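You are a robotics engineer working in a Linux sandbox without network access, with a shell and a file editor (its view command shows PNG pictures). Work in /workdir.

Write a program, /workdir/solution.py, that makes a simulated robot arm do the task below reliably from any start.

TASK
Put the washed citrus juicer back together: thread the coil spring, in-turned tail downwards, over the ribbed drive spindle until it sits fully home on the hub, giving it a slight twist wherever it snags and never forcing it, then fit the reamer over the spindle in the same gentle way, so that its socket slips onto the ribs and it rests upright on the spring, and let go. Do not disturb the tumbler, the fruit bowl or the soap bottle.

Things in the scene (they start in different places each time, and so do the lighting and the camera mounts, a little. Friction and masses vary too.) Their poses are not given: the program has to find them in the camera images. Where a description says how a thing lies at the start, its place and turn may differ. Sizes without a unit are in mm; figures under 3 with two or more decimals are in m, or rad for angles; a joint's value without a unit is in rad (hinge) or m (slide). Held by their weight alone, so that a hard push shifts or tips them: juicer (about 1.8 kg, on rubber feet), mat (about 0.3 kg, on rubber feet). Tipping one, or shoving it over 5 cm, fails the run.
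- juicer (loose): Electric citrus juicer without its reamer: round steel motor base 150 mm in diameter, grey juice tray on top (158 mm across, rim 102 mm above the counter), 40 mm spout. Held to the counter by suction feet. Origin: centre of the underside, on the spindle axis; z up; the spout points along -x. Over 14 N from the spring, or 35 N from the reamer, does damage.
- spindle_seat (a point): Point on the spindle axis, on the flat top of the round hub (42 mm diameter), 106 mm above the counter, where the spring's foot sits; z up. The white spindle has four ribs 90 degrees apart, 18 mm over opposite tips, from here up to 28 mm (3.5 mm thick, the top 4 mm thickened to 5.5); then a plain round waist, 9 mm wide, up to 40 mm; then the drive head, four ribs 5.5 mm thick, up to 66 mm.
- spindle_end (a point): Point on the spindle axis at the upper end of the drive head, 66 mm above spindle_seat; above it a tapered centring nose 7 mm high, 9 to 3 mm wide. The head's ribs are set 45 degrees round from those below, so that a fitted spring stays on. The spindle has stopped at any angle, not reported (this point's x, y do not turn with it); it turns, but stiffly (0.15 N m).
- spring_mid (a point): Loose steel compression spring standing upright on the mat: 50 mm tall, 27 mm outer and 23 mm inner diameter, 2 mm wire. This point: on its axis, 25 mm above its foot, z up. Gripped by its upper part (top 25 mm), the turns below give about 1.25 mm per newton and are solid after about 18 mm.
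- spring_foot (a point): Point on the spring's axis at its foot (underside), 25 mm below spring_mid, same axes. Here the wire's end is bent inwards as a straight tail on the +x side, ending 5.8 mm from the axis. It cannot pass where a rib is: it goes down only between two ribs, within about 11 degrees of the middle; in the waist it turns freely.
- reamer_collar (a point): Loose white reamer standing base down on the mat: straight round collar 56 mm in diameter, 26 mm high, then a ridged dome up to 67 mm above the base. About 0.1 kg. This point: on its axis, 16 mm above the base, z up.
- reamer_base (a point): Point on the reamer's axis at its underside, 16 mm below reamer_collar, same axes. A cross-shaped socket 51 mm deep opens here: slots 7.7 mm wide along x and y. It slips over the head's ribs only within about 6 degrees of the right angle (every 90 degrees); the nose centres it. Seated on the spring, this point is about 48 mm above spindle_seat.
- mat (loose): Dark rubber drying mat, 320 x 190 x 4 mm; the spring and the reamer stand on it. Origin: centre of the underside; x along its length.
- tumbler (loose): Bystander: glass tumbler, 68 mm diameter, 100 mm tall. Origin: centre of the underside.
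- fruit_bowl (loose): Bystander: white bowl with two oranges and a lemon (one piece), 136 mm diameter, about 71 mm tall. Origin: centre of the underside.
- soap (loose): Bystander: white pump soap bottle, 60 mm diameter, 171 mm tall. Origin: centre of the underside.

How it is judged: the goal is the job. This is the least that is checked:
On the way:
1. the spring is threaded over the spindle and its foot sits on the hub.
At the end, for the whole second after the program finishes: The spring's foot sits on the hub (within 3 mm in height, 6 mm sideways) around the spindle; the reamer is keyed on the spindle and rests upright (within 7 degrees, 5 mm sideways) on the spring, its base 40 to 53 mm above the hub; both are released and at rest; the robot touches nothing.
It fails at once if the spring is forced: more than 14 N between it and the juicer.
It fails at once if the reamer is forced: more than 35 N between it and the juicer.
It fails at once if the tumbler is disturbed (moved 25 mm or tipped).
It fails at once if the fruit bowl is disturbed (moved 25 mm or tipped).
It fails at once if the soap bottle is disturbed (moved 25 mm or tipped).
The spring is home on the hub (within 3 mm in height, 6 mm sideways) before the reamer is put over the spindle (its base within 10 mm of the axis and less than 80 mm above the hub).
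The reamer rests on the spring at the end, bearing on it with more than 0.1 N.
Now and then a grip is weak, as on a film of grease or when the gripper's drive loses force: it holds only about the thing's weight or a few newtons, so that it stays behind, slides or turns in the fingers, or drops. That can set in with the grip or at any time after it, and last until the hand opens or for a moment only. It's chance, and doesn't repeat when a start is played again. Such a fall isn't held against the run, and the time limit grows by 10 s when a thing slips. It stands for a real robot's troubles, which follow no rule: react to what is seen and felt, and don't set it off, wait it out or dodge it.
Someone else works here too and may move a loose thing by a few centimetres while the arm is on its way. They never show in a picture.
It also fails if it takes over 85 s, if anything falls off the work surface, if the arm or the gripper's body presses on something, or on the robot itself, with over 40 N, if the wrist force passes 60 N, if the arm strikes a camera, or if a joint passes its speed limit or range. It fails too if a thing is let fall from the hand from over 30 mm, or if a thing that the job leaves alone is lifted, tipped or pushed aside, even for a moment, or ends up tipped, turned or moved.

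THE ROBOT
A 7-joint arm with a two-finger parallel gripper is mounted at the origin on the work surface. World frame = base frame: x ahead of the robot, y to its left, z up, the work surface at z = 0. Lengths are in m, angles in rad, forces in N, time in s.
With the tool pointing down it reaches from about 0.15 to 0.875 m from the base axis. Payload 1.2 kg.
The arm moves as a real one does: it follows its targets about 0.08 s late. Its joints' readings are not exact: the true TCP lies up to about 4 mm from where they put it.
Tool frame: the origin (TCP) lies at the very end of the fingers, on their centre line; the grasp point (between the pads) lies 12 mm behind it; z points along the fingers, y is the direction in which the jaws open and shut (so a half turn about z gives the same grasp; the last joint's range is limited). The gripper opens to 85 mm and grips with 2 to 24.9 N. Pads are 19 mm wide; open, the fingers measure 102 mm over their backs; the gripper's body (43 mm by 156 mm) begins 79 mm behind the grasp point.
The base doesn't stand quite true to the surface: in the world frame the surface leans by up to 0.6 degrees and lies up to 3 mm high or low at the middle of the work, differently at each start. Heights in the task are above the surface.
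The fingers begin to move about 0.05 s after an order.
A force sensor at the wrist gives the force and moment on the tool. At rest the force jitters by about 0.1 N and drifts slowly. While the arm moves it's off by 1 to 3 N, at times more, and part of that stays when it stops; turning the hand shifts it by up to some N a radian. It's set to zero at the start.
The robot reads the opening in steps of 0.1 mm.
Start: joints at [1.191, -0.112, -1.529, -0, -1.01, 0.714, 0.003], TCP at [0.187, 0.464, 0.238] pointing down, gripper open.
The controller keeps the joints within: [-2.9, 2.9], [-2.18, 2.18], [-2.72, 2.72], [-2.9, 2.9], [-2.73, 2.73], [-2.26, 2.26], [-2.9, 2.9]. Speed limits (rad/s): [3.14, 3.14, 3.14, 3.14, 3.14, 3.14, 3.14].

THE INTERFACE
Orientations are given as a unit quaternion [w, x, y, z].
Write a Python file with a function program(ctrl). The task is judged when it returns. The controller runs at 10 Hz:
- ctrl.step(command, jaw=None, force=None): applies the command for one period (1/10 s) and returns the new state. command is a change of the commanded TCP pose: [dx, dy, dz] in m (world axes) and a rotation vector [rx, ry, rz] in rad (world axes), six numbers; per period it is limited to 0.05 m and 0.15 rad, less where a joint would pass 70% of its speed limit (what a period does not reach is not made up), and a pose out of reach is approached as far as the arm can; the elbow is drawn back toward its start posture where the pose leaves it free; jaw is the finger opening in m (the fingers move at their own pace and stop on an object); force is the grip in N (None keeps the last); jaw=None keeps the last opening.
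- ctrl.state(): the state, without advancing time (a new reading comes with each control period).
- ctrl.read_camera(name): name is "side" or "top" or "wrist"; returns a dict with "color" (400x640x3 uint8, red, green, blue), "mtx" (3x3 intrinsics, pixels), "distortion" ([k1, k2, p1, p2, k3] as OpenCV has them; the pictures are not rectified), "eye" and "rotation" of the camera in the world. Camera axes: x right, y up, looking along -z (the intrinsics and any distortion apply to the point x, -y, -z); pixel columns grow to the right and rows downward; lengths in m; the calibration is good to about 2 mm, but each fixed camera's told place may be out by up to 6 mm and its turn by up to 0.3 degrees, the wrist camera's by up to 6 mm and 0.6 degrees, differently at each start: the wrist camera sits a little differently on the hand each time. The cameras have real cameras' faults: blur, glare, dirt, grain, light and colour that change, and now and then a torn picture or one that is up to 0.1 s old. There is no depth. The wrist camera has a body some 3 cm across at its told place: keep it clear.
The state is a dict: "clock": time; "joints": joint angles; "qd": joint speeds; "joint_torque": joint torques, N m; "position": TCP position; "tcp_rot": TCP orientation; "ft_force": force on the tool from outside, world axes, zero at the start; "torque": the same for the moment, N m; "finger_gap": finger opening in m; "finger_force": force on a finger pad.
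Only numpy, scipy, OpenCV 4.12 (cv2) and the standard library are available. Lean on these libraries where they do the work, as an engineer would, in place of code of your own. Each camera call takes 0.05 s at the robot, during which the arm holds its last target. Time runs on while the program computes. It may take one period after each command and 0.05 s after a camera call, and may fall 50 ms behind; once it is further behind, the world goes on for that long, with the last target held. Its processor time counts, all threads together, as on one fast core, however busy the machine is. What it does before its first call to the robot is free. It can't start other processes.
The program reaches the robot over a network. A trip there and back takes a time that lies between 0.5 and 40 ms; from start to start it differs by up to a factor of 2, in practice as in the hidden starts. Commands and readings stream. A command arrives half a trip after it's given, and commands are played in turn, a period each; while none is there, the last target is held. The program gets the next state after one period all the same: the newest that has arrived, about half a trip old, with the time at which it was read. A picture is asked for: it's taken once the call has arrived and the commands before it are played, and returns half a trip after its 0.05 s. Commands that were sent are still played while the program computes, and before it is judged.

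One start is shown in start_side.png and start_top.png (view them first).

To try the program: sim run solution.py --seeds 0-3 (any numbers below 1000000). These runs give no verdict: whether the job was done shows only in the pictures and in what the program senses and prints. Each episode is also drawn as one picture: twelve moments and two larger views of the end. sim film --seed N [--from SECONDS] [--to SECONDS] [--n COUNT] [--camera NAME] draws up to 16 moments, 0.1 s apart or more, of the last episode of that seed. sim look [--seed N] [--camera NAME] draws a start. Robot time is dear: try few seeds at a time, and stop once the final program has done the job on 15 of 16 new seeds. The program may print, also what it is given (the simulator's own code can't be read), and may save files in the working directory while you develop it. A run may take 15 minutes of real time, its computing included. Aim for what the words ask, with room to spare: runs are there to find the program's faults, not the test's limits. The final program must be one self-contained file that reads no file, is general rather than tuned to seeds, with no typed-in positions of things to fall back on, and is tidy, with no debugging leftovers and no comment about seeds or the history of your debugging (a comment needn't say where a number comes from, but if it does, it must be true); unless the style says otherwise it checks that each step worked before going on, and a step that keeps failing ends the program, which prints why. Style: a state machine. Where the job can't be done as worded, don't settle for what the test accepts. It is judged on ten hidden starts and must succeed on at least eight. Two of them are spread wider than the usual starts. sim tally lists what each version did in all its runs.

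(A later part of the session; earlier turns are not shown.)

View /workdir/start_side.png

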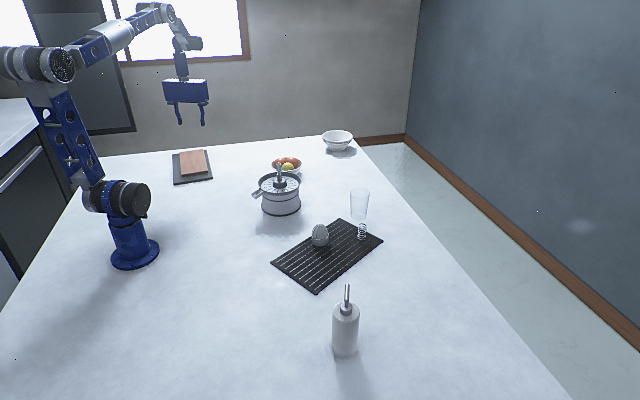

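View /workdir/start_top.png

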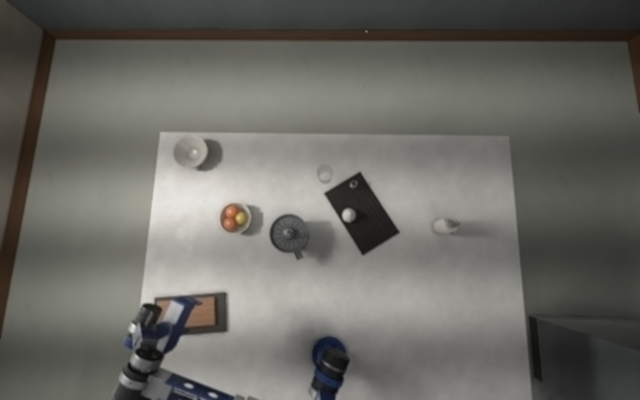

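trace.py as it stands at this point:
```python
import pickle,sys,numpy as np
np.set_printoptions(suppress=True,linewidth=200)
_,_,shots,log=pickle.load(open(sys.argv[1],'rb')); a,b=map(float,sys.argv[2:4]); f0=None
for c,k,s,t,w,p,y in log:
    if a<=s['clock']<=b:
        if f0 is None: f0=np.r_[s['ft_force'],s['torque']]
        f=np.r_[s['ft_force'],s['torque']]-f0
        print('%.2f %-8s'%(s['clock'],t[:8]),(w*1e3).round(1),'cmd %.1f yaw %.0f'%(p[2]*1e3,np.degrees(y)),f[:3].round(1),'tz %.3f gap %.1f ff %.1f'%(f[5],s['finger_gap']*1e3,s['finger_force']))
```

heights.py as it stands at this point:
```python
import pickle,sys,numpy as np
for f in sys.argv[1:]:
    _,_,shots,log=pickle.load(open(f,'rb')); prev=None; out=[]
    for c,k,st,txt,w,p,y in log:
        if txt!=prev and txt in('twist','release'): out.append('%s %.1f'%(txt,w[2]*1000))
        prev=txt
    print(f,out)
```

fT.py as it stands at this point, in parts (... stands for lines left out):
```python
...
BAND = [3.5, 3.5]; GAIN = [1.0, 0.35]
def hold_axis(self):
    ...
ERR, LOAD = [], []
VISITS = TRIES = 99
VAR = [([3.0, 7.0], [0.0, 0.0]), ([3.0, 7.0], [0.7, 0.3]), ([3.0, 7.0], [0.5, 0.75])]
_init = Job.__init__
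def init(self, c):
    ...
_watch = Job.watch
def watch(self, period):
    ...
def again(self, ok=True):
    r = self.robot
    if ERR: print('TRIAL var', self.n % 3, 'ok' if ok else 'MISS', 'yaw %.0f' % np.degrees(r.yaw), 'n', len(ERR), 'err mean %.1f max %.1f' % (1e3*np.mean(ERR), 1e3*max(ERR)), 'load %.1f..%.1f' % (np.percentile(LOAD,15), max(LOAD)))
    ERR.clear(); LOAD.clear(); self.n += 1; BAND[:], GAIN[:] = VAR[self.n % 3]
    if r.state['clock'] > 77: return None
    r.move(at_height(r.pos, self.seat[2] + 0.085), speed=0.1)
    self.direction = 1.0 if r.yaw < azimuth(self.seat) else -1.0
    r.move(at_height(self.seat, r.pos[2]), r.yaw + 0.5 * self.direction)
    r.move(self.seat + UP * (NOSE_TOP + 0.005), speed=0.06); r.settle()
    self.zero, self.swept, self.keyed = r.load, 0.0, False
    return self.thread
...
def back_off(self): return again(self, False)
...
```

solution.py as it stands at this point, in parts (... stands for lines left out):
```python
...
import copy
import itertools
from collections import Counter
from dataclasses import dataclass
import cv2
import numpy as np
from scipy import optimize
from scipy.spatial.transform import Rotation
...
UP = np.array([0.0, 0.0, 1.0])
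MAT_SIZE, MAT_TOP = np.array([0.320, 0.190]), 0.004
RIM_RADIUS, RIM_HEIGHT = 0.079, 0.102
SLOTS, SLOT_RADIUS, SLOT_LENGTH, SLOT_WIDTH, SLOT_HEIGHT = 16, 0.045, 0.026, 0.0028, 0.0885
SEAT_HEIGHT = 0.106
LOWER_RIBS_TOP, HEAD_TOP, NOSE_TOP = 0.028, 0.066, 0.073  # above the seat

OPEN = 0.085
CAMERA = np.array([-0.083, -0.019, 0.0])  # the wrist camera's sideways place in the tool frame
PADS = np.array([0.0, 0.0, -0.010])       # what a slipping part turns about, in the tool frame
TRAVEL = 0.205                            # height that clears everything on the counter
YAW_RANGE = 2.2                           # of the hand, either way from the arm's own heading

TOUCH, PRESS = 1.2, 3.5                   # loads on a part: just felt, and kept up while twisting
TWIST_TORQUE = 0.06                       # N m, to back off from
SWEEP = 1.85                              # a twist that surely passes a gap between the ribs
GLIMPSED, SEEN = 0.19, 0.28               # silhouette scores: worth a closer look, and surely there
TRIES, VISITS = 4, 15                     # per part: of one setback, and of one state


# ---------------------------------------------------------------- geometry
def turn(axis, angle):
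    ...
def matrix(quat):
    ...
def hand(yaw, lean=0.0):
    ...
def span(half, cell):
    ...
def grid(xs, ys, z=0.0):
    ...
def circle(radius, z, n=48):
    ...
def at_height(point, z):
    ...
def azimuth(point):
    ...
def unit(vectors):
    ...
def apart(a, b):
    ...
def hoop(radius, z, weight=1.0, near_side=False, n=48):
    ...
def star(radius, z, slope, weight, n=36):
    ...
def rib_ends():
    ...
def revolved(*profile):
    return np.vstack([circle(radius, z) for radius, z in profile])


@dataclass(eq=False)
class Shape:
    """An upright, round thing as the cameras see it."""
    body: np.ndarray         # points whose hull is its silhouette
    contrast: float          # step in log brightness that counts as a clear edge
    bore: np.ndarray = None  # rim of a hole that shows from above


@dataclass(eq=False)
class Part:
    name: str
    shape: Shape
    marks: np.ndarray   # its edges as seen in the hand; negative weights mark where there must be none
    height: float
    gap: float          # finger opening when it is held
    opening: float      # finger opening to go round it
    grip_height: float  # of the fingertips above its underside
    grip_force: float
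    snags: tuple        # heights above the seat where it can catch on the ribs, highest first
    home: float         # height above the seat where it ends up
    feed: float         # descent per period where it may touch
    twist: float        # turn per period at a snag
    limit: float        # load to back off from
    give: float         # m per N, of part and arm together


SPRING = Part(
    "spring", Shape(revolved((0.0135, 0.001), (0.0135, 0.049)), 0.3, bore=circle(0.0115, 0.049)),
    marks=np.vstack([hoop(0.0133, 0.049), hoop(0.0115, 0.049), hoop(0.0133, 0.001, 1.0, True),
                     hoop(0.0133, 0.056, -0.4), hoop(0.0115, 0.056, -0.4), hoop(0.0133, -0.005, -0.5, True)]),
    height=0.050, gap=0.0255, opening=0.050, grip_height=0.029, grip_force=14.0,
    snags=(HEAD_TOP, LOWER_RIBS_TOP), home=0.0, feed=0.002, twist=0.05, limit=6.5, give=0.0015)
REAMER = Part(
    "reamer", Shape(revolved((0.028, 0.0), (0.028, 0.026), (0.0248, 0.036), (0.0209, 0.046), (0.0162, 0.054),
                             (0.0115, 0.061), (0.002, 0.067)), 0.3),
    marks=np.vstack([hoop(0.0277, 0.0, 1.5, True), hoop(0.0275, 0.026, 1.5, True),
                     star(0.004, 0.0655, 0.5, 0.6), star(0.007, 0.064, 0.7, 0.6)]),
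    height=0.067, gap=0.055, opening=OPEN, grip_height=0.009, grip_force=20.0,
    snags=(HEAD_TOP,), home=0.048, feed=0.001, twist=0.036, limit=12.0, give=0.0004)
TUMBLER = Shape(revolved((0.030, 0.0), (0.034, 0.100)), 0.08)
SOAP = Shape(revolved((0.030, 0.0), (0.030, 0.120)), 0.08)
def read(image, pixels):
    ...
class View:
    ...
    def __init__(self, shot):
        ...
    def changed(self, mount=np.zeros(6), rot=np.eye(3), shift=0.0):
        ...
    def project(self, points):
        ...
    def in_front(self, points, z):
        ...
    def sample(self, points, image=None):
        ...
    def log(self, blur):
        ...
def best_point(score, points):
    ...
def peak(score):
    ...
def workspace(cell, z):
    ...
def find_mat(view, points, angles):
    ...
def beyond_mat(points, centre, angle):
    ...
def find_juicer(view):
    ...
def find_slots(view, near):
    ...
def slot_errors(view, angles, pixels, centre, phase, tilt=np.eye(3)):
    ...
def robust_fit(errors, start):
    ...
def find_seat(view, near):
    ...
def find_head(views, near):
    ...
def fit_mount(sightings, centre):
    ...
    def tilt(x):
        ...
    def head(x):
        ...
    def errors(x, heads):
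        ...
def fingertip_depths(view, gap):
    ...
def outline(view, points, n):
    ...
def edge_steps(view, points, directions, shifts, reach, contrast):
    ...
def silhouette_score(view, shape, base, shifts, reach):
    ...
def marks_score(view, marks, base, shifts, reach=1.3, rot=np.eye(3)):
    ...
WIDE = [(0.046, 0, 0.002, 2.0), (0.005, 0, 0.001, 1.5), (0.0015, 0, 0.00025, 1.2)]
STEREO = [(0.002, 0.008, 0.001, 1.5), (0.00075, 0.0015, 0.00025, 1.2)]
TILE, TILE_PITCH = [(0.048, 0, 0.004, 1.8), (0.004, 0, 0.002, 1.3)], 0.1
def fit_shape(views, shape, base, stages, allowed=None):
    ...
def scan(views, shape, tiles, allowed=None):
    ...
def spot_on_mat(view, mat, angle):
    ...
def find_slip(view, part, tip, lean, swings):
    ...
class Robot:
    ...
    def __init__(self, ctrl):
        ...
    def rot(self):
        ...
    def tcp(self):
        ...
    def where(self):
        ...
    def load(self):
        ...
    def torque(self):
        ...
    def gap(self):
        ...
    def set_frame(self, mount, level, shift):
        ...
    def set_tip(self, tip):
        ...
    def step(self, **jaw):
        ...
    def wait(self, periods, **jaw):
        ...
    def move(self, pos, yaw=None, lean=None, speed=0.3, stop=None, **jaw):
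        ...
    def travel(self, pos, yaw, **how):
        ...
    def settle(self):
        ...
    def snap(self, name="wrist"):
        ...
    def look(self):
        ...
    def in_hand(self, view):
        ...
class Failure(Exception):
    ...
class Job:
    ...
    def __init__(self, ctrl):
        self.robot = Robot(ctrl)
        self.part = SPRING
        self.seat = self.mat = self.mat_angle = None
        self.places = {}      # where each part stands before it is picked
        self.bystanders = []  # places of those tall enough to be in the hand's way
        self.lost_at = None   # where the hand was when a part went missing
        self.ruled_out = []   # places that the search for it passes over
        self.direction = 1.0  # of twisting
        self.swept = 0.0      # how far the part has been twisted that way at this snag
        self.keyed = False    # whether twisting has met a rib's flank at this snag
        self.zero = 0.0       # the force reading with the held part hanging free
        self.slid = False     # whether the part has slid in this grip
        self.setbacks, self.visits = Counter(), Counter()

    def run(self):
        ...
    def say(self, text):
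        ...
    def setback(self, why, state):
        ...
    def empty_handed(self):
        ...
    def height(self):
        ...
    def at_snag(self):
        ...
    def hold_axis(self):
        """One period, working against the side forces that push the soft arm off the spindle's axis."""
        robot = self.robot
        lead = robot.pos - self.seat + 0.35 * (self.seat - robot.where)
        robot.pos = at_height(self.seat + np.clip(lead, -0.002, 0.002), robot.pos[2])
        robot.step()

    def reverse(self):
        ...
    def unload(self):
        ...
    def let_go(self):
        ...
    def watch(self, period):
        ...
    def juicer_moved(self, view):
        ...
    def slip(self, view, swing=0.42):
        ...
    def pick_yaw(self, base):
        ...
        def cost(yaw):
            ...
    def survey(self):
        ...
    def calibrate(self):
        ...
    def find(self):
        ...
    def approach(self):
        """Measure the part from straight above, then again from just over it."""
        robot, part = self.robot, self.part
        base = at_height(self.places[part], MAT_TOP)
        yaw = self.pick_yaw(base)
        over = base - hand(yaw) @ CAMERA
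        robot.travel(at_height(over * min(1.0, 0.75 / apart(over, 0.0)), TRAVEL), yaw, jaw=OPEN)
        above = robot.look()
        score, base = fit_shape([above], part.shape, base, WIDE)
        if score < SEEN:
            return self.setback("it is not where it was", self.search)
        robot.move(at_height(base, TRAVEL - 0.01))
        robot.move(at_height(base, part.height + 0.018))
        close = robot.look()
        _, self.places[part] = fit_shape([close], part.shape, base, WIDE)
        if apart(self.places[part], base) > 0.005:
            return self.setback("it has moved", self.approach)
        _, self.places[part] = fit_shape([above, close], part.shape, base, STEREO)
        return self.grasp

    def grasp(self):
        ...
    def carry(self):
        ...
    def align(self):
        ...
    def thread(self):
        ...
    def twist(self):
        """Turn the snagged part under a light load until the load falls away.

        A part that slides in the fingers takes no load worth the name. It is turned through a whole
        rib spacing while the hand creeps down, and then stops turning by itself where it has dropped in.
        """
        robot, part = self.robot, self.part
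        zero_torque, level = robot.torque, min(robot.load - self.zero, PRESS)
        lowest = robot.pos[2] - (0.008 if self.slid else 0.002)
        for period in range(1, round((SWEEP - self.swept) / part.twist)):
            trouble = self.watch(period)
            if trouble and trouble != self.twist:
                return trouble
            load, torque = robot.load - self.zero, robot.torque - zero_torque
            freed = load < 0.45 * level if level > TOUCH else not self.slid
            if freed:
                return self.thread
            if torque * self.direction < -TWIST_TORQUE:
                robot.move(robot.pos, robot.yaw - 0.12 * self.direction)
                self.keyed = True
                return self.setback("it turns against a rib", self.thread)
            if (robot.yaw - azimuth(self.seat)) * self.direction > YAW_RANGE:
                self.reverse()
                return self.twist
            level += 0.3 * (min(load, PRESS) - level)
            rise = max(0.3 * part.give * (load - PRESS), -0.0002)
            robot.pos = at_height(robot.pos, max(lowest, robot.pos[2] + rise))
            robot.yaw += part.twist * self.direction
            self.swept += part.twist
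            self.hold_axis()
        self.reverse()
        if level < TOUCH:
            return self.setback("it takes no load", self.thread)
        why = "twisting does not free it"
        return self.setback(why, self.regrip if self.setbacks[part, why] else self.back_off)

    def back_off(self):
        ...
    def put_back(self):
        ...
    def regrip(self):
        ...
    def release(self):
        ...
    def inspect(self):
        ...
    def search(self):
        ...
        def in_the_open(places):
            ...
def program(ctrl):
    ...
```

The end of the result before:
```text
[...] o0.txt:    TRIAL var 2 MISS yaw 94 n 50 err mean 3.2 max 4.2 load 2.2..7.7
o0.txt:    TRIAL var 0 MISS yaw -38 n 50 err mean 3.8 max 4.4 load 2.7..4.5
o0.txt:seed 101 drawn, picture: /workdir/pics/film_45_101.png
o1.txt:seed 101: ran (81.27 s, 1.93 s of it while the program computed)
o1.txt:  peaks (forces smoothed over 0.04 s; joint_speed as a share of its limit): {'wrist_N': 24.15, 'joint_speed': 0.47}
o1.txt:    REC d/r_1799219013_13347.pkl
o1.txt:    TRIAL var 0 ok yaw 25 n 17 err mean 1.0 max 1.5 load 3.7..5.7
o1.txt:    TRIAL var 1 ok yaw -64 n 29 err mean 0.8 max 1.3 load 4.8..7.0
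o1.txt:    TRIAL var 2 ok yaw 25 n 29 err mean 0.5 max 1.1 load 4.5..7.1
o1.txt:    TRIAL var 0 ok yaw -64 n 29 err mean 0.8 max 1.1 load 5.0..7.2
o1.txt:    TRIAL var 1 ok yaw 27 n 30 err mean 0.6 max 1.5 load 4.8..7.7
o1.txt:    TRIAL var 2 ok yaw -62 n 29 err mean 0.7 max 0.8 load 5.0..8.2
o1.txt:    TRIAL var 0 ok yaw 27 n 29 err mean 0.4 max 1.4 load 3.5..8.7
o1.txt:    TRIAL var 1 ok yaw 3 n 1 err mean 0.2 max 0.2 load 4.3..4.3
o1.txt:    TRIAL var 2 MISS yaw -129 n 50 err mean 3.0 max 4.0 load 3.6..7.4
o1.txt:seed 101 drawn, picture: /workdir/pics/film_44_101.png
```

```bash
cd /workdir && python3 trace.py d/r_1799219014_13349.pkl 23.5 36 | cut -c1-100; echo; python3 trace.py d/r_1799219013_13347.pkl 28 33 | cut -c1-100
```

```text
23.57 align    [-0.3  0.5 78. ] cmd 78.0 yaw 60 [0. 0. 0.] tz 0.000 gap 55.6 ff 20.0
23.67 align    [-0.   0.4 78. ] cmd 78.0 yaw 60 [ 0.  -0.  -0.1] tz -0.005 gap 55.6 ff 20.0
23.77 align    [-0.   0.4 78. ] cmd 78.0 yaw 60 [ 0.  -0.   0.2] tz -0.014 gap 55.6 ff 20.0
23.87 thread   [ 0.1  0.3 77.5] cmd 76.0 yaw 60 [0.1 0.1 0.4] tz -0.017 gap 55.6 ff 20.0
23.97 thread   [-0.   0.4 75.8] cmd 74.0 yaw 60 [-0.  -0.2  0.2] tz -0.009 gap 55.6 ff 20.0
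24.07 thread   [-0.1  0.4 73.7] cmd 72.0 yaw 60 [-0.5 -0.1  0.2] tz -0.013 gap 55.6 ff 20.0
24.17 thread   [-0.1  0.4 71.6] cmd 70.0 yaw 60 [-0.2  0.3  0.4] tz -0.015 gap 55.6 ff 20.0
24.27 thread   [-0.2  0.4 69.8] cmd 69.0 yaw 60 [-0.2 -0.   0.6] tz -0.004 gap 55.6 ff 20.0
24.37 thread   [-0.1  0.4 68.7] cmd 68.0 yaw 60 [-0.1 -0.2  0. ] tz -0.011 gap 55.6 ff 20.0
24.47 thread   [-0.1  0.4 67.8] cmd 67.0 yaw 60 [ 0.  -0.2  0.1] tz -0.023 gap 55.6 ff 20.0
24.57 thread   [-0.   0.4 66.8] cmd 66.0 yaw 60 [-0.4 -0.5  0.5] tz -0.014 gap 55.6 ff 20.0
24.67 thread   [-0.   0.5 65.8] cmd 65.0 yaw 60 [0.3 0.  0.3] tz -0.008 gap 55.6 ff 20.0
24.77 thread   [-0.   0.5 64.7] cmd 64.0 yaw 60 [ 0.2  0.2 -0.3] tz -0.016 gap 55.6 ff 20.0
24.87 thread   [-0.   0.5 63.7] cmd 63.0 yaw 60 [0.1 0.2 0.1] tz -0.017 gap 55.6 ff 20.0
24.97 thread   [ 0.   0.5 63.4] cmd 62.0 yaw 60 [-0.3  0.1  2.5] tz -0.012 gap 55.6 ff 20.0
25.07 thread   [ 0.   0.5 63.3] cmd 61.0 yaw 60 [-1.   0.4  5.1] tz -0.020 gap 55.6 ff 20.0
25.17 twist    [ 0.2  0.4 63.3] cmd 62.2 yaw 58 [-1.3  0.1  6.1] tz -0.021 gap 55.6 ff 20.0
25.27 twist    [ 0.6  0.4 63.3] cmd 62.3 yaw 56 [-0.9 -0.6  5.7] tz 0.001 gap 55.6 ff 20.0
25.37 twist    [ 0.8  0.3 63.3] cmd 62.4 yaw 53 [-0.2 -0.5  5.4] tz 0.004 gap 55.6 ff 20.0
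25.47 twist    [ 0.9  0.2 63.3] cmd 62.4 yaw 51 [-0.  -0.6  4.6] tz -0.010 gap 55.6 ff 20.0
25.57 twist    [ 1.   0.2 63.3] cmd 62.4 yaw 49 [-0.1 -0.7  4.3] tz 0.009 gap 55.6 ff 20.0
25.67 twist    [ 1.1  0.1 63.3] cmd 62.4 yaw 47 [-0.  -0.   4.4] tz -0.003 gap 55.6 ff 20.0
25.77 twist    [ 1.1  0.1 63.3] cmd 62.4 yaw 45 [-0.  -0.3  3.9] tz 0.009 gap 55.6 ff 20.0
25.87 twist    [ 1.2  0.  63.3] cmd 62.4 yaw 43 [ 0.3 -0.4  4.8] tz 0.004 gap 55.6 ff 20.0
25.97 twist    [ 1.2  0.  63.3] cmd 62.4 yaw 41 [ 0.9 -0.2  3.7] tz -0.000 gap 55.6 ff 20.0
26.07 twist    [ 1.2 -0.  63.3] cmd 62.4 yaw 39 [ 0.6 -0.3  3.4] tz 0.003 gap 55.6 ff 20.0
26.17 twist    [ 1.3 -0.1 63.3] cmd 62.4 yaw 37 [ 0.6 -0.6  3.9] tz 0.006 gap 55.6 ff 20.0
26.27 twist    [ 1.3 -0.1 63.2] cmd 62.4 yaw 35 [ 0.2 -1.1  3.2] tz -0.003 gap 55.6 ff 20.0
26.37 twist    [ 1.4 -0.1 63.2] cmd 62.4 yaw 33 [ 0.6 -0.2  3.4] tz -0.008 gap 55.6 ff 20.0
26.47 twist    [ 1.4 -0.2 63.2] cmd 62.4 yaw 31 [ 1.5 -0.8  4.4] tz -0.002 gap 55.6 ff 20.0
26.57 twist    [ 1.5 -0.2 63.2] cmd 62.4 yaw 29 [0.8 0.  3.7] tz -0.006 gap 55.6 ff 20.0
26.67 twist    [ 1.5 -0.3 63.2] cmd 62.4 yaw 27 [0.9 0.2 2.5] tz -0.010 gap 55.6 ff 20.0
26.77 twist    [ 1.5 -0.3 63.2] cmd 62.4 yaw 25 [ 1.  -0.5  3.6] tz -0.002 gap 55.6 ff 20.0
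26.87 twist    [ 1.6 -0.4 63.1] cmd 62.4 yaw 23 [ 0.1 -0.8  3.2] tz 0.001 gap 55.6 ff 20.0
26.97 twist    [ 1.6 -0.4 63. ] cmd 62.4 yaw 20 [-0.1 -1.   4. ] tz 0.007 gap 55.6 ff 20.0
27.07 twist    [ 0.6 -0.2 62. ] cmd 62.4 yaw 18 [ 1.9  0.1 -0.5] tz -0.009 gap 55.6 ff 20.0
27.17 thread   [-0. -0. 61.] cmd 61.4 yaw 18 [ 0.4  0.1 -0.1] tz -0.010 gap 55.6 ff 20.0
27.27 thread   [ 0.3 -0.1 60.3] cmd 60.4 yaw 18 [1.4 0.  0.2] tz -0.012 gap 55.6 ff 20.0
27.37 thread   [ 0.1 -0.1 59.5] cmd 59.4 yaw 18 [ 1.  -0.4  0. ] tz -0.014 gap 55.6 ff 20.0
27.47 thread   [-0.1 -0.1 58.7] cmd 58.4 yaw 18 [ 1.3 -0.2  0. ] tz -0.006 gap 55.6 ff 20.0
27.57 again    [-0.4  0.1 58.5] cmd 62.6 yaw 18 [ 1.  -0.1  0.2] tz 0.002 gap 55.6 ff 20.0
27.67 again    [-1.2  0.1 60. ] cmd 71.7 yaw 18 [ 1.2 -1.4 -1.2] tz -0.008 gap 55.6 ff 20.0
27.77 again    [-1.7  0.4 68.2] cmd 80.8 yaw 18 [ 0.9 -0.4  0.5] tz -0.006 gap 55.6 ff 20.0
27.87 again    [-1.6  0.4 77.9] cmd 85.0 yaw 18 [ 2.1 -1.1  1.3] tz -0.019 gap 55.6 ff 20.0
27.97 again    [-0.3 -0.  83.2] cmd 85.0 yaw 16 [ 1.  -0.8  0.6] tz 0.043 gap 55.6 ff 20.0
28.07 again    [ 0.6 -0.1 83.9] cmd 85.0 yaw 11 [ 0.5 -0.3  0.1] tz 0.000 gap 55.6 ff 20.0
28.17 again    [ 0.1 -0.1 83.9] cmd 85.0 yaw 4 [ 0.4 -0.4 -0.4] tz -0.012 gap 55.6 ff 20.0
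28.27 again    [ 0.   0.  83.9] cmd 85.0 yaw -3 [ 1.9 -0.8  0.1] tz -0.014 gap 55.6 ff 20.0
28.37 again    [ 0.   0.  83.9] cmd 85.0 yaw -8 [0.7 0.3 0.3] tz -0.028 gap 55.6 ff 20.0
28.47 again    [ 0.   0.  83.9] cmd 85.0 yaw -10 [ 1.6 -0.6  0.9] tz -0.018 gap 55.6 ff 20.0
28.57 again    [ 0.   0.1 83.8] cmd 83.2 yaw -10 [ 1.2 -0.6 -0.5] tz -0.032 gap 55.6 ff 20.0
28.67 again    [ 0.3  0.  83.8] cmd 79.8 yaw -10 [ 1.7 -0.5 -0.1] tz -0.026 gap 55.6 ff 20.0
28.77 again    [ 1.  -0.1 82. ] cmd 78.0 yaw -10 [ 0.6 -0.7 -0.1] tz -0.024 gap 55.6 ff 20.0
28.87 again    [ 0.9 -0.  80.1] cmd 78.0 yaw -10 [ 0.9 -0.7 -0.1] tz -0.023 gap 55.6 ff 20.0
28.97 again    [ 0.4  0.1 79.4] cmd 78.0 yaw -10 [ 1.4 -1.   0.1] tz -0.015 gap 55.6 ff 20.0
29.07 again    [ 0.2  0.1 78.9] cmd 78.0 yaw -10 [ 1.3 -0.5  0.3] tz -0.031 gap 55.6 ff 20.0
29.17 again    [ 0.   0.1 78.6] cmd 78.0 yaw -10 [ 1.5 -0.5  0.3] tz -0.014 gap 55.6 ff 20.0
29.27 thread   [ 0.1  0.1 78.1] cmd 76.0 yaw -10 [ 1.  -0.8  0.5] tz -0.027 gap 55.6 ff 20.0
29.37 thread   [ 0.   0.1 76.4] cmd 74.0 yaw -10 [ 1.3 -0.5  0.2] tz -0.017 gap 55.6 ff 20.0
29.47 thread   [-0.   0.2 74.7] cmd 72.0 yaw -10 [ 1.5 -1.  -0.2] tz -0.026 gap 55.6 ff 20.0
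29.57 thread   [-0.   0.2 73. ] cmd 70.0 yaw -10 [ 0.9 -0.8 -0.1] tz -0.028 gap 55.6 ff 20.0
29.67 thread   [-0.   0.2 70.8] cmd 68.0 yaw -10 [ 1.6 -0.5  0.3] tz -0.038 gap 55.6 ff 20.0
29.77 thread   [-0.2  0.3 68.5] cmd 67.0 yaw -10 [ 1.6 -0.2  0.4] tz -0.029 gap 55.6 ff 20.0
29.87 thread   [-0.1  0.3 67.1] cmd 66.0 yaw -10 [ 1.7 -0.5 -0. ] tz -0.028 gap 55.6 ff 20.0
29.97 thread   [-0.   0.3 65.9] cmd 65.0 yaw -10 [ 1.  -0.6 -0.2] tz -0.033 gap 55.6 ff 20.0
30.07 thread   [-0.   0.3 64.8] cmd 64.0 yaw -10 [ 1.8 -0.7  0.5] tz -0.027 gap 55.6 ff 20.0
30.17 thread   [-0.   0.3 63.8] cmd 63.0 yaw -10 [ 1.5 -0.6  0.4] tz -0.026 gap 55.6 ff 20.0
30.27 thread   [-0.   0.3 63.4] cmd 62.0 yaw -10 [ 1.4 -0.6  2.3] tz -0.023 gap 55.6 ff 20.0
30.37 thread   [ 0.1  0.3 63.3] cmd 61.0 yaw -10 [ 0.4 -0.3  4.7] tz -0.031 gap 55.6 ff 20.0
30.47 twist    [ 0.1  0.3 63.2] cmd 62.2 yaw -12 [-0.  -0.4  5.4] tz 0.031 gap 55.6 ff 20.0
30.57 twist    [ 0.2  0.2 63.3] cmd 62.2 yaw -9 [ 0.4 -0.2  5.6] tz -0.031 gap 55.6 ff 20.0
30.67 twist    [ 0.5  0.2 63.3] cmd 62.2 yaw -5 [ 0.4 -0.   5.9] tz -0.038 gap 55.6 ff 20.0
30.77 thread   [ 0.7  0.1 63.2] cmd 61.2 yaw -5 [ 0.7 -0.5  5.8] tz -0.028 gap 55.6 ff 20.0
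30.87 thread   [ 0.8  0.2 63.1] cmd 60.2 yaw -5 [ 0.1 -0.2  8.4] tz -0.043 gap 55.6 ff 20.0
30.97 thread   [ 0.8  0.1 63. ] cmd 59.2 yaw -5 [-0.5 -0.1  9.9] tz -0.049 gap 55.6 ff 20.0
31.07 thread   [ 0.9  0.1 62.9] cmd 58.2 yaw -5 [-0.9  0.  11.7] tz -0.042 gap 55.6 ff 20.0
31.17 thread   [ 1.   0.1 62.8] cmd 57.2 yaw -5 [-1.5  0.3 13.8] tz -0.045 gap 55.6 ff 20.0
31.27 thread   [ 1.1  0.1 62.8] cmd 56.2 yaw -5 [-2.1  0.5 15.5] tz -0.052 gap 55.6 ff 20.0
31.37 thread   [ 1.2  0.1 62.7] cmd 55.2 yaw -5 [-2.7  0.5 17.3] tz -0.052 gap 55.6 ff 20.0
31.47 thread   [ 1.3  0.1 62.6] cmd 54.2 yaw -5 [-3.2  0.7 19.3] tz -0.051 gap 55.6 ff 20.0
31.57 thread   [ 1.4  0.1 62.5] cmd 53.2 yaw -5 [-3.6  0.4 21.4] tz -0.059 gap 55.6 ff 20.0
31.67 thread   [ 1.4  0.1 62.4] cmd 52.2 yaw -5 [-4.3  0.8 22.8] tz -0.052 gap 55.6 ff 20.0
31.77 thread   [ 1.5  0.1 62.3] cmd 51.2 yaw -5 [-4.6  0.5 24.5] tz -0.053 gap 55.6 ff 20.0
31.87 thread   [ 1.7  0.1 62.2] cmd 50.2 yaw -5 [-4.8  0.4 24.9] tz -0.047 gap 55.6 ff 20.0
31.97 thread   [ 2.6  0.1 61.8] cmd 49.2 yaw -5 [-4.4  0.1 24.2] tz -0.026 gap 55.5 ff 20.0
32.07 thread   [ 5.4  0.  61. ] cmd 48.2 yaw -5 [-1.8  0.2 21.6] tz -0.050 gap 55.3 ff 20.0
32.17 thread   [ 7.5  0.8 58.6] cmd 47.2 yaw -5 [ 0.8 -0.5 15. ] tz -0.034 gap 54.8 ff 19.9
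32.27 again    [ 8.   0.8 57.7] cmd 50.0 yaw -5 [ 1.7  0.2 15.2] tz -0.041 gap 54.7 ff 19.9
32.37 again    [ 7.9  0.9 57.8] cmd 57.0 yaw -5 [ 2.4 -1.  10.1] tz -0.039 gap 54.7 ff 19.9
32.47 again    [ 7.2  1.1 58.8] cmd 66.1 yaw -5 [ 5.3 -0.9 -1.4] tz -0.023 gap 54.7 ff 19.9
32.57 again    [ 1.8  3.  63.3] cmd 75.2 yaw -5 [ 3.5 -1.6  1.2] tz -0.004 gap 54.7 ff 19.9
32.67 again    [-2.5  3.6 70.4] cmd 82.2 yaw -5 [ 1.5 -1.9 -0. ] tz -0.030 gap 54.7 ff 19.9
32.77 again    [-4.5  0.5 76.9] cmd 85.0 yaw -5 [ 0.9  0.  -0.7] tz -0.024 gap 54.7 ff 19.9
32.87 again    [-1.3 -3.4 81.4] cmd 85.0 yaw -8 [ 2.1 -1.2  0.8] tz -0.026 gap 54.7 ff 19.9
32.97 again    [-2.3 -1.6 82.6] cmd 85.0 yaw -13 [ 1.6  0.2 -1.1] tz -0.024 gap 54.7 ff 19.9
33.07 again    [-2.7 -0.6 82.6] cmd 85.0 yaw -20 [ 2.  -0.4  0.1] tz -0.031 gap 54.7 ff 19.9
33.17 again    [-2.1 -0.4 82.7] cmd 85.0 yaw -27 [ 2.2 -1.4  0.2] tz -0.034 gap 54.7 ff 19.9
33.27 again    [-1.2 -0.6 82.7] cmd 85.0 yaw -32 [ 0.7 -1.5  1.2] tz -0.052 gap 54.7 ff 19.9
33.37 again    [-1.4 -0.9 82.7] cmd 85.0 yaw -34 [ 1.6 -0.9 -0.4] tz -0.042 gap 54.7 ff 19.9
33.47 again    [-1.4 -1.5 82.7] cmd 83.2 yaw -34 [ 2.1 -1.3 -0.3] tz -0.045 gap 54.7 ff 19.9
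33.57 again    [-1.  -2.4 82.8] cmd 79.8 yaw -34 [ 1.8 -1.2  0.5] tz -0.051 gap 54.7 ff 19.9
33.67 again    [ 0.2 -2.6 81.3] cmd 78.0 yaw -34 [ 1.3 -1.3 -0. ] tz -0.056 gap 54.7 ff 19.9
33.77 again    [ 0.8 -1.9 79.5] cmd 78.0 yaw -34 [ 1.9 -0.8  0.1] tz -0.033 gap 54.7 ff 19.9
33.87 again    [ 0.4 -1.1 78.7] cmd 78.0 yaw -34 [ 1.5 -1.2  0.2] tz -0.047 gap 54.7 ff 19.9
33.97 again    [ 0.1 -0.5 78.3] cmd 78.0 yaw -34 [ 1.7 -1.   0.3] tz -0.048 gap 54.7 ff 19.9
34.07 again    [-0.  -0.1 78.1] cmd 78.0 yaw -34 [ 1.6 -1.2  0.3] tz -0.047 gap 54.7 ff 19.9
34.17 again    [-0.   0.1 78.1] cmd 78.0 yaw -34 [ 1.8 -1.3  0.1] tz -0.045 gap 54.7 ff 19.9
34.27 thread   [ 0.   0.2 77.7] cmd 76.0 yaw -34 [ 1.2 -1.2  0.3] tz -0.052 gap 54.7 ff 19.9
34.37 thread   [-0.1  0.2 76. ] cmd 74.0 yaw -34 [ 1.4 -1.4  0.5] tz -0.041 gap 54.7 ff 19.9
34.47 thread   [-0.1  0.2 74.3] cmd 72.0 yaw -34 [ 1.4 -0.9 -0. ] tz -0.040 gap 54.7 ff 19.9
34.57 thread   [-0.   0.2 72.7] cmd 70.0 yaw -34 [ 1.3 -1.1  0. ] tz -0.042 gap 54.7 ff 19.9
34.67 thread   [-0.1  0.2 71.3] cmd 69.0 yaw -34 [ 1.4 -0.8  0.2] tz -0.048 gap 54.7 ff 19.9
34.77 thread   [-0.1  0.3 70.5] cmd 68.0 yaw -34 [ 1.3 -0.7  0.3] tz -0.044 gap 54.7 ff 19.9
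34.87 thread   [-0.   0.3 69.4] cmd 67.0 yaw -34 [ 1.3 -1.3  0.1] tz -0.041 gap 54.7 ff 19.9
34.97 thread   [ 0.3  0.2 68.5] cmd 66.0 yaw -34 [ 1.3 -1.3  2. ] tz -0.045 gap 54.7 ff 19.9
35.07 thread   [ 1.3 -0.  67.3] cmd 65.0 yaw -34 [ 1.8 -1.6  0.4] tz -0.038 gap 54.7 ff 19.9
35.17 thread   [ 1.8 -0.2 65.5] cmd 64.0 yaw -34 [ 2.3 -1.5  1.3] tz -0.046 gap 54.7 ff 19.9
35.27 thread   [ 1.9 -0.2 64.6] cmd 63.0 yaw -34 [ 2.7 -2.1  1.2] tz -0.043 gap 54.7 ff 19.9
35.37 thread   [ 2.1 -0.3 63.8] cmd 62.0 yaw -34 [ 3.5 -2.5  2.2] tz -0.036 gap 54.7 ff 19.9
35.47 thread   [ 2.2 -0.5 63.2] cmd 61.0 yaw -34 [ 3.5 -1.9  3.7] tz -0.039 gap 54.7 ff 19.9
35.57 twist    [ 2.2 -0.5 63.1] cmd 62.1 yaw -36 [ 4.2 -1.9  4.1] tz -0.029 gap 54.7 ff 19.9
35.67 twist    [ 2.3 -0.5 63.1] cmd 62.1 yaw -38 [ 4.2 -1.7  4.1] tz -0.034 gap 54.7 ff 19.9
35.77 twist    [ 2.4 -0.5 63.1] cmd 62.1 yaw -40 [ 4.6 -2.7  3.6] tz -0.039 gap 54.7 ff 19.9
35.87 twist    [ 2.5 -0.5 63.1] cmd 62.1 yaw -42 [ 4.1 -2.4  3.3] tz -0.039 gap 54.7 ff 19.9
35.97 twist    [ 2.5 -0.5 63.1] cmd 62.1 yaw -44 [ 3.4 -2.2  3.9] tz -0.042 gap 54.7 ff 19.9

28.06 again    [ 0.3 -0.1 78.8] cmd 78.0 yaw -4 [0. 0. 0.] tz 0.000 gap 56.2 ff 20.0
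28.16 again    [ 0.2 -0.1 78.5] cmd 78.0 yaw -4 [0.  0.1 0. ] tz 0.005 gap 56.2 ff 20.0
28.26 thread   [ 0.1 -0.  78. ] cmd 76.0 yaw -4 [ 0.2 -0.4  0.2] tz -0.003 gap 56.2 ff 20.0
28.36 thread   [-0.2  0.  76.3] cmd 74.0 yaw -4 [-0.2 -0.1  0.5] tz -0.012 gap 56.2 ff 20.0
28.46 thread   [-0.2  0.  74.6] cmd 72.0 yaw -4 [-0.1  0.2  0.4] tz -0.004 gap 56.2 ff 20.0
28.56 thread   [-0.1  0.  72.9] cmd 70.0 yaw -4 [-0.1  0.  -0.3] tz -0.008 gap 56.2 ff 20.0
28.66 thread   [-0.1  0.1 71.3] cmd 69.0 yaw -4 [ 0.6 -0.1 -0.3] tz 0.001 gap 56.2 ff 20.0
28.76 thread   [-0.1  0.1 69.9] cmd 68.0 yaw -4 [-0.  -0.4  0.2] tz -0.002 gap 56.2 ff 20.0
28.86 thread   [-0.1  0.1 68.5] cmd 67.0 yaw -4 [-0.4 -0.1 -0.2] tz 0.001 gap 56.2 ff 20.0
28.96 thread   [-0.1  0.1 67.1] cmd 66.0 yaw -4 [ 0.1 -0.1  0.1] tz 0.010 gap 56.2 ff 20.0
29.06 thread   [-0.1  0.1 65.9] cmd 65.0 yaw -4 [-0.3  0.4  0.2] tz -0.003 gap 56.2 ff 20.0
29.16 thread   [-0.1  0.2 64.8] cmd 64.0 yaw -4 [0.2 0.2 0.4] tz 0.001 gap 56.2 ff 20.0
29.26 thread   [-0.1  0.2 64.4] cmd 63.0 yaw -4 [-0.3  0.   1.9] tz -0.003 gap 56.2 ff 20.0
29.36 thread   [-0.   0.2 64.3] cmd 62.0 yaw -4 [-0.6  0.2  4.2] tz -0.007 gap 56.2 ff 20.0
29.46 twist    [ 0.   0.1 64.2] cmd 63.2 yaw -6 [-0.8  0.2  6.3] tz 0.048 gap 56.2 ff 20.0
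29.56 twist    [ 0.3  0.1 64.1] cmd 63.3 yaw -8 [-1.1  0.   6.5] tz 0.009 gap 56.2 ff 20.0
29.66 twist    [ 0.4  0.1 64.2] cmd 63.4 yaw -10 [-0.4  0.3  6.6] tz -0.004 gap 56.2 ff 20.0
29.76 twist    [ 0.5  0.  64.2] cmd 63.6 yaw -12 [-0.   0.3  7. ] tz 0.009 gap 56.2 ff 20.0
29.86 twist    [ 0.6  0.  64.2] cmd 63.8 yaw -14 [0.2 0.2 6.3] tz -0.001 gap 56.2 ff 20.0
29.96 twist    [ 0.7 -0.  64.2] cmd 64.0 yaw -16 [-0.8  0.3  6.2] tz 0.001 gap 56.2 ff 20.0
30.06 twist    [ 0.7 -0.  64.2] cmd 64.1 yaw -18 [ 0.1 -0.5  6.6] tz -0.008 gap 56.2 ff 20.0
30.16 twist    [ 0.7 -0.  64.2] cmd 64.3 yaw -21 [0.1 0.  6.9] tz -0.007 gap 56.2 ff 20.0
30.26 twist    [ 0.8 -0.  64.2] cmd 64.5 yaw -23 [ 0.4 -0.7  7.1] tz -0.007 gap 56.2 ff 20.0
30.36 twist    [ 0.8 -0.  64.2] cmd 64.7 yaw -25 [-0.3 -0.5  6.4] tz -0.008 gap 56.2 ff 20.0
30.46 twist    [ 0.8 -0.  64.2] cmd 64.9 yaw -27 [-0.2 -0.4  6.1] tz -0.009 gap 56.2 ff 20.0
30.56 twist    [ 0.8 -0.  64.2] cmd 65.0 yaw -29 [ 0.2 -0.6  6.1] tz -0.017 gap 56.2 ff 20.0
30.66 twist    [ 0.8 -0.  64.2] cmd 65.1 yaw -31 [-0.3  0.   6.7] tz -0.016 gap 56.2 ff 20.0
30.76 twist    [ 0.8 -0.  64.2] cmd 65.3 yaw -33 [-0.2 -0.4  6.1] tz -0.017 gap 56.2 ff 20.0
30.86 twist    [ 0.8 -0.1 64.2] cmd 65.4 yaw -35 [ 0.  -0.6  5.8] tz -0.020 gap 56.2 ff 20.0
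30.96 twist    [ 0.8 -0.1 64.2] cmd 65.5 yaw -37 [ 0.5 -0.7  5.7] tz -0.013 gap 56.2 ff 20.0
31.06 twist    [ 0.8 -0.1 64.2] cmd 65.6 yaw -39 [ 0.1 -0.5  5.8] tz -0.027 gap 56.2 ff 20.0
31.16 twist    [ 0.8 -0.1 64.2] cmd 65.6 yaw -41 [ 0.6 -0.1  5.7] tz -0.017 gap 56.2 ff 20.0
31.26 twist    [ 0.8 -0.1 64.1] cmd 65.7 yaw -43 [-0.2  0.   5.1] tz -0.020 gap 56.2 ff 20.0
31.36 twist    [ 0.9 -0.1 64.1] cmd 65.7 yaw -45 [-0.6 -0.7  5.8] tz -0.033 gap 56.2 ff 20.0
31.46 twist    [ 0.9 -0.1 64.1] cmd 65.8 yaw -47 [-0.3 -0.6  5.4] tz -0.028 gap 56.2 ff 20.0
31.56 twist    [ 0.9 -0.1 64.1] cmd 65.8 yaw -49 [ 0.6 -1.1  6. ] tz -0.027 gap 56.2 ff 20.0
31.66 twist    [ 1.  -0.1 64.1] cmd 65.9 yaw -51 [ 0.1 -0.8  5.5] tz -0.033 gap 56.2 ff 20.0
31.76 twist    [ 1.1 -0.1 64. ] cmd 65.9 yaw -54 [ 0.1 -1.   5.7] tz -0.044 gap 56.2 ff 20.0
31.86 twist    [ 1.1 -0.1 64. ] cmd 66.0 yaw -56 [-0.1 -1.9  4.9] tz -0.042 gap 56.2 ff 20.0
31.96 twist    [ 1.2 -0.2 64. ] cmd 66.0 yaw -58 [ 0.4 -1.5  4.8] tz -0.037 gap 56.2 ff 20.0
32.06 twist    [ 1.3 -0.2 63.9] cmd 66.0 yaw -60 [-0.2 -1.5  4.4] tz -0.047 gap 56.2 ff 20.0
32.16 twist    [ 1.3 -0.2 63.9] cmd 66.0 yaw -62 [ 0.2 -0.9  3.8] tz -0.042 gap 56.2 ff 20.0
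32.26 twist    [ 1.1 -0.1 63.7] cmd 66.0 yaw -64 [ 0.4 -0.4  1. ] tz -0.061 gap 56.2 ff 20.0
32.36 thread   [-0.7  0.1 63.4] cmd 65.0 yaw -64 [ 0.2 -1.1  0.3] tz -0.052 gap 56.2 ff 20.0
32.46 thread   [-0.1  0.3 63.2] cmd 64.0 yaw -64 [ 0.1 -1.1  0. ] tz -0.056 gap 56.2 ff 20.0
32.56 thread   [-0.2  0.1 63.1] cmd 63.0 yaw -64 [ 0.2 -1.1  0.1] tz -0.057 gap 56.2 ff 20.0
32.66 thread   [-0.2  0.2 63.1] cmd 62.0 yaw -64 [ 0.2 -1.   0.1] tz -0.050 gap 56.2 ff 20.0
32.76 thread   [-0.1  0.2 62.4] cmd 61.0 yaw -64 [ 0.1 -0.8 -0.3] tz -0.055 gap 56.2 ff 20.0
32.86 thread   [-0.1  0.1 61.1] cmd 60.0 yaw -64 [ 0.4 -1.  -0. ] tz -0.052 gap 56.2 ff 20.0
32.96 thread   [-0.1  0.2 60. ] cmd 59.0 yaw -64 [ 0.4 -1.  -0.3] tz -0.047 gap 56.2 ff 20.0
```

```bash
cd /workdir && cat > cal.py <<'E'
import pickle,glob,numpy as np,sys
import solution as S
from solution import *
import re
cals={}
for f in ('out.txt',):
    rec=None
    for l in open(f):
        if 'REC' in l: rec=l.split()[1]
        if 'CAL' in l: cals[rec]=eval('['+re.sub(r'\] \[','],[',l.split('CAL')[1])+']')
for f,(m,lv,sh) in cals.items():
    _,_,shots,log=pickle.load(open(f,'rb')); m=np.array(m); lv=np.array(lv)
    st=shots[0][2]; R=matrix(st['tcp_rot']); told=View(shots[0][1]).changed(rot=R.T,shift=-R.T@st['position'])
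    tw=[l for l in log if l[3]=='twist' and l[2]['finger_gap']>0.05][0]; t=tw[2]['clock']
    # true tip: contact means the base is 66 mm above the seat
    seatz=0.106; tcpz=(lv@tw[2]['position']+sh)[2]; tipz=tcpz-seatz-0.066
    res=[]
    for name,c,s in shots:
        if s['finger_gap']>0.05 and s['finger_gap']<0.06 and t-7<s['clock']<t+1.5:
            v=View(c); v.eye,v.rot=told.eye,told.rot; v=v.changed(m)
            sl=span(0.012,0.0005); mk=REAMER.marks; row=[]
            for g in (mk,mk[:48],mk[48:96],mk[96:]):
                sc=marks_score(v,g,UP*tipz,np.outer(sl,UP),rot=hand(0.0)); row.append('%5.1f(%.2f)'%(sl[sc.argmax()]*1e3,sc.max()))
            print(f[-9:],'tip %.1f'%(tipz*1e3),name[:22].ljust(22),*row)
E
python3 cal.py
```

```text
10695.pkl tip 10.3 10 wrist 18.5 grasp     -3.0(0.38)  -2.5(0.78)   1.5(0.34)  -3.0(0.21)
10695.pkl tip 10.3 11 wrist 19.5 grasp     -2.5(0.33)  -2.5(0.78)   2.0(0.25)  -3.0(0.11)
10695.pkl tip 10.3 12 wrist 22.2 align     -0.5(0.41)  -2.0(0.66)   2.0(0.42)  -1.5(0.32)
10696.pkl tip 8.8 15 wrist 28.6 align     -1.0(0.26)   0.5(0.27)  -1.5(0.39)   0.5(0.32)
```

```bash
cd /workdir && python3 - <<'E'
s=open('solution.py').read()
def rep(a,b):
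    global s
    assert s.count(a)==1,a
    s=s.replace(a,b)
rep('''TOUCH, PRESS = 1.2, 3.5                   # loads on a part: just felt, and kept up while twisting
''','''TOUCH, PRESS = 1.2, 3.5                   # loads on a part: just felt, and aimed at while twisting
STRAIN, SPLAY = 0.0011, 0.0005            # how far that load bends the arm: upward, and away from its base
''')
rep('''    limit: float        # load to back off from
''','''    band: tuple         # loads that are left alone while twisting
    limit: float        # load to back off from
''')
rep("twist=0.05, limit=6.5,","twist=0.05, band=(3.0, 4.0), limit=6.5,")
rep("feed=0.001, twist=0.036, limit=12.0,","feed=0.0008, twist=0.036, band=(2.5, 7.0), limit=12.0,")
rep('''        """One period, working against the side forces that push the soft arm off the spindle's axis."""
        robot = self.robot
        lead = robot.pos - self.seat + 0.35 * (self.seat - robot.where)
        robot.pos = at_height(self.seat + np.clip(lead, -0.002, 0.002), robot.pos[2])
''','''        """One period, leaning against the loaded arm's drift off the axis. More gain would hunt on joint friction."""
        robot = self.robot
        aim = 2 * self.seat - robot.where - SPLAY * unit(at_height(self.seat, 0.0))
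        robot.pos = at_height(robot.pos + 0.3 * (aim - robot.pos), robot.pos[2])
''')
rep('''        zero_torque, level = robot.torque, min(robot.load - self.zero, PRESS)
''','''        robot.pos = at_height(robot.pos, max(robot.pos[2], robot.where[2] - STRAIN))
        zero_torque, against, level = robot.torque, 0.0, min(robot.load - self.zero, PRESS)
''')
rep('''            load, torque = robot.load - self.zero, robot.torque - zero_torque
''','''            load = robot.load - self.zero
            last_against, against = against, (zero_torque - robot.torque) * self.direction
''')
rep("if torque * self.direction < -TWIST_TORQUE:","if min(against, last_against) > TWIST_TORQUE:")
rep("(load - PRESS), -0.0002)","(load - np.clip(load, *part.band)), -0.0002)")
rep("self.regrip if self.setbacks[part, why] else self.back_off","self.back_off if self.setbacks[part, why] < 2 else self.regrip")
rep('''        self.places = {}      #''','''        self.rise = 0.0       # how much higher than expected the counter lies round the mat
        self.places = {}      #''')
rep('''        base = at_height(self.places[part], MAT_TOP)
        yaw = self.pick_yaw(base)
''','''        on_mat = beyond_mat(self.places[part], self.mat, self.mat_angle) < 0
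        base = at_height(self.places[part], MAT_TOP * on_mat + self.rise)
        yaw = self.pick_yaw(base)
''')
rep('''        _, self.places[part] = fit_shape([above, close], part.shape, base, STEREO)
''','''        self.places[part] = base
        if part is SPRING:  # its sharp rims give its height too, which the reamer's rounded outline does not
            _, self.places[part] = fit_shape([above, close], part.shape, base, STEREO)
            self.rise += self.places[part][2] - base[2]
''')
open('solution.py','w').write(s)
E
awk 'length>120' solution.py
cat > fT.py <<'E'
# test rig: repeated keying trials with the reamer alone
ERR, LOAD = [], []
_ha = Job.hold_axis
def hold_axis(self):
    ERR.append(apart(self.seat, self.robot.where)); LOAD.append(self.robot.load - self.zero); _ha(self)
Job.hold_axis = hold_axis
VISITS = TRIES = 99
_gr = Job.grasp
def grasp(self):
    if self.part is SPRING:
        self.part = REAMER; return self.approach
    return _gr(self)
Job.grasp = grasp
_watch = Job.watch
def watch(self, period):
    if self.height() < 0.0585: return self.again
    return _watch(self, period)
Job.watch = watch
def again(self, ok=True):
    r = self.robot
    if ERR: print('TRIAL', 'ok' if ok else 'MISS', 'yaw %.0f' % np.degrees(r.yaw), 'n', len(ERR), 'err mean %.1f max %.1f' % (1e3*np.mean(ERR), 1e3*max(ERR)), 'load %.1f..%.1f' % (np.percentile(LOAD,15), max(LOAD)))
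    ERR.clear(); LOAD.clear()
    if r.state['clock'] > 76: return None
    r.move(at_height(r.pos, self.seat[2] + 0.085), speed=0.1)
    self.direction = 1.0 if r.yaw < azimuth(self.seat) else -1.0
    r.move(at_height(self.seat, r.pos[2]), r.yaw + 0.6 * self.direction)
    r.move(self.seat + UP * (NOSE_TOP + 0.005), speed=0.06); r.settle()
    self.zero, self.swept, self.keyed = r.load, 0.0, False
    return self.thread
Job.again = again
def back_off(self): return again(self, False)
Job.back_off = Job.regrip = back_off
E
cat solution.py rec.py fT.py > dev.py; sim run dev.py --seeds 101-103 > out.txt; grep -e '^seed' -e TRIAL -e REC -e peaks -e Error -e slip -e rib out.txt;  python3 heights.py $(grep -o 'd/r_.*pkl' out.txt); python3 cal.py
```

```text
seed 101: ran (77.52 s, 1.99 s of it while the program computed)
  peaks (forces smoothed over 0.04 s; joint_speed as a share of its limit): {'wrist_N': 7.63, 'joint_speed': 0.46}
    REC d/r_1799219231_15642.pkl
          slip [ 0.  0. -4.] 0
          slip [ 0.  0. -4.] 0
    TRIAL ok yaw -37 n 30 err mean 1.1 max 1.6 load 6.0..8.3
          slip [ 0.  0. -4.] 0
          slip [ 0.  0. -4.] 0
    TRIAL ok yaw 49 n 25 err mean 0.7 max 0.9 load 4.7..7.9
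    TRIAL ok yaw -39 n 26 err mean 1.1 max 1.9 load 5.2..8.7
    TRIAL ok yaw 53 n 28 err mean 1.2 max 1.6 load 4.9..8.6
    TRIAL ok yaw -39 n 28 err mean 1.3 max 2.0 load 5.8..8.2
    TRIAL ok yaw 45 n 24 err mean 1.1 max 1.4 load 5.4..8.8
seed 102: ran (79.61 s, 2.53 s of it while the program computed)
  peaks (forces smoothed over 0.04 s; joint_speed as a share of its limit): {'wrist_N': 6.78, 'joint_speed': 0.5}; upsets: ['juicer was moved 26 mm at 6.3 s']
    REC d/r_1799219231_15643.pkl
    TRIAL ok yaw 28 n 24 err mean 0.7 max 0.9 load 5.2..7.8
    TRIAL ok yaw -64 n 28 err mean 0.8 max 1.0 load 4.8..7.6
    TRIAL ok yaw 26 n 27 err mean 0.8 max 1.0 load 5.3..7.3
    TRIAL ok yaw -64 n 27 err mean 0.9 max 1.0 load 5.8..8.7
    TRIAL ok yaw 26 n 27 err mean 0.9 max 1.1 load 5.8..7.6
    TRIAL ok yaw -64 n 27 err mean 0.9 max 1.1 load 6.2..8.0
seed 103: ran (78.67 s, 2.61 s of it while the program computed)
  peaks (forces smoothed over 0.04 s; joint_speed as a share of its limit): {'wrist_N': 7.25, 'joint_speed': 0.46}; upsets: ['juicer was moved 18 mm at 6.2 s']
    REC d/r_1799219231_15644.pkl
    TRIAL ok yaw 37 n 4 err mean 0.2 max 0.3 load 2.6..3.7
    TRIAL ok yaw -53 n 27 err mean 1.2 max 1.6 load 5.6..8.6
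    TRIAL ok yaw 31 n 24 err mean 1.1 max 1.4 load 5.1..7.8
    TRIAL ok yaw -53 n 24 err mean 1.4 max 1.9 load 5.9..8.2
    TRIAL ok yaw 29 n 23 err mean 1.0 max 1.4 load 5.0..8.1
    TRIAL ok yaw -55 n 24 err mean 1.2 max 1.7 load 5.6..7.7
    TRIAL ok yaw 33 n 26 err mean 1.1 max 1.5 load 5.5..7.7
seed 101 drawn, picture: /workdir/pics/film_48_101.png
seed 102 drawn, picture: /workdir/pics/film_48_102.png
seed 103 drawn, picture: /workdir/pics/film_48_103.png
d/r_1799219231_15642.pkl ['twist 67.3', 'twist 67.4', 'twist 71.4', 'twist 71.3', 'twist 59.8', 'twist 71.3', 'twist 71.3']
d/r_1799219231_15643.pkl ['twist 66.7', 'twist 66.6', 'twist 66.6', 'twist 66.6', 'twist 66.6', 'twist 66.6']
d/r_1799219231_15644.pkl ['twist 65.8', 'twist 66.0', 'twist 66.0', 'twist 66.0', 'twist 66.0', 'twist 66.0', 'twist 66.0']
15642.pkl tip 10.0 14 wrist 27.4 align     -5.0(0.37)  -7.0(0.66)  -5.0(0.36)  -3.5(0.27)
15642.pkl tip 10.0 15 wrist 28.6 thread    -4.5(0.37)  -7.0(0.67)  -5.0(0.35)  -3.5(0.27)
15642.pkl tip 10.0 16 wrist 29.1 thread    -4.5(0.38)  -7.0(0.66)  -5.0(0.36)  -3.5(0.27)
15642.pkl tip 10.0 17 wrist 29.6 thread    -4.5(0.37)  -7.0(0.66)  -5.0(0.35)  -3.5(0.27)
15642.pkl tip 10.0 18 wrist 30.0 thread    -5.0(0.38)  -5.0(0.64)  -5.0(0.33)  -3.5(0.28)
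15642.pkl tip 10.0 19 wrist 30.5 thread    -4.5(0.39)  -4.0(0.70)  -5.0(0.33)  -3.5(0.28)
15642.pkl tip 10.0 20 wrist 32.9 thread    -4.5(0.34)  -6.5(0.55)  -4.5(0.36)  -5.5(0.20)
15642.pkl tip 10.0 21 wrist 33.4 thread    -4.5(0.35)  -6.5(0.59)  -4.5(0.37)  -5.5(0.20)
15642.pkl tip 10.0 22 wrist 34.0 twist     -4.5(0.32)  -7.0(0.61)  -4.5(0.37)  -2.5(0.19)
15642.pkl tip 10.0 23 wrist 34.5 twist     -5.5(0.33)  -7.0(0.58)  -5.0(0.36)  -4.5(0.19)
15642.pkl tip 10.0 24 wrist 35.0 twist     -5.5(0.32)  -6.5(0.50)  -5.0(0.40)  -5.5(0.17)
15642.pkl tip 10.0 25 wrist 35.0 twist     -5.5(0.33)  -6.5(0.55)  -5.0(0.40)  -5.5(0.17)
15643.pkl tip 9.8 17 wrist 32.0 align     -1.0(0.29)   2.0(0.26)   2.5(0.36)  -1.0(0.29)
15643.pkl tip 9.8 18 wrist 33.3 thread    -1.0(0.30)   0.5(0.35)   2.5(0.40)  -1.0(0.28)
15643.pkl tip 9.8 19 wrist 33.7 thread    -1.0(0.33)  -0.5(0.38)   2.0(0.40)  -2.5(0.29)
15643.pkl tip 9.8 20 wrist 34.2 thread    -1.0(0.33)  -0.5(0.35)   2.0(0.39)  -2.0(0.29)
15643.pkl tip 9.8 21 wrist 34.6 thread    -1.0(0.33)   1.0(0.34)  -1.0(0.40)  -2.0(0.29)
15643.pkl tip 9.8 22 wrist 35.1 thread    -1.0(0.30)   0.5(0.35)   2.0(0.35)  -2.0(0.29)
15643.pkl tip 9.8 23 wrist 37.5 thread    -1.0(0.32)   0.5(0.43)   2.0(0.47)   0.5(0.22)
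15643.pkl tip 9.8 24 wrist 37.9 thread    -1.0(0.33)  -0.5(0.40)   2.0(0.47)   0.5(0.22)
15643.pkl tip 9.8 25 wrist 38.6 twist     -1.0(0.30)  -0.5(0.32)   2.0(0.48)  -0.5(0.21)
15643.pkl tip 9.8 26 wrist 39.0 twist      2.0(0.27)  -0.5(0.38)   2.0(0.39)  -2.5(0.18)
15643.pkl tip 9.8 27 wrist 39.5 twist      2.0(0.28)   1.5(0.45)   2.5(0.41)  -2.5(0.14)
15644.pkl tip 8.7 12 wrist 25.8 grasp     -3.5(0.37)  -6.0(0.67)  -3.0(0.36)  -3.5(0.23)
15644.pkl tip 8.7 13 wrist 26.8 grasp     -3.5(0.39)  -6.0(0.74)  -3.0(0.37)  -2.0(0.23)
15644.pkl tip 8.7 14 wrist 30.3 align     -2.0(0.39)  -5.0(0.63)  -2.5(0.41)  -2.0(0.28)
15644.pkl tip 8.7 15 wrist 31.6 thread    -3.0(0.41)  -5.0(0.67)  -2.5(0.46)  -2.0(0.27)
15644.pkl tip 8.7 16 wrist 32.1 thread    -3.0(0.37)  -5.0(0.67)  -2.5(0.45)  -1.5(0.27)
15644.pkl tip 8.7 17 wrist 32.5 thread    -2.5(0.40)  -5.0(0.65)  -2.5(0.43)  -2.0(0.27)
15644.pkl tip 8.7 18 wrist 32.9 twist     -2.5(0.41)  -5.0(0.74)  -3.0(0.35)  -2.0(0.28)
15644.pkl tip 8.7 19 wrist 33.4 thread    -3.0(0.42)  -3.0(0.72)  -3.0(0.36)  -1.5(0.28)
15644.pkl tip 8.7 20 wrist 33.8 thread    -3.5(0.42)  -5.0(0.73)  -3.0(0.36)  -2.0(0.29)
```

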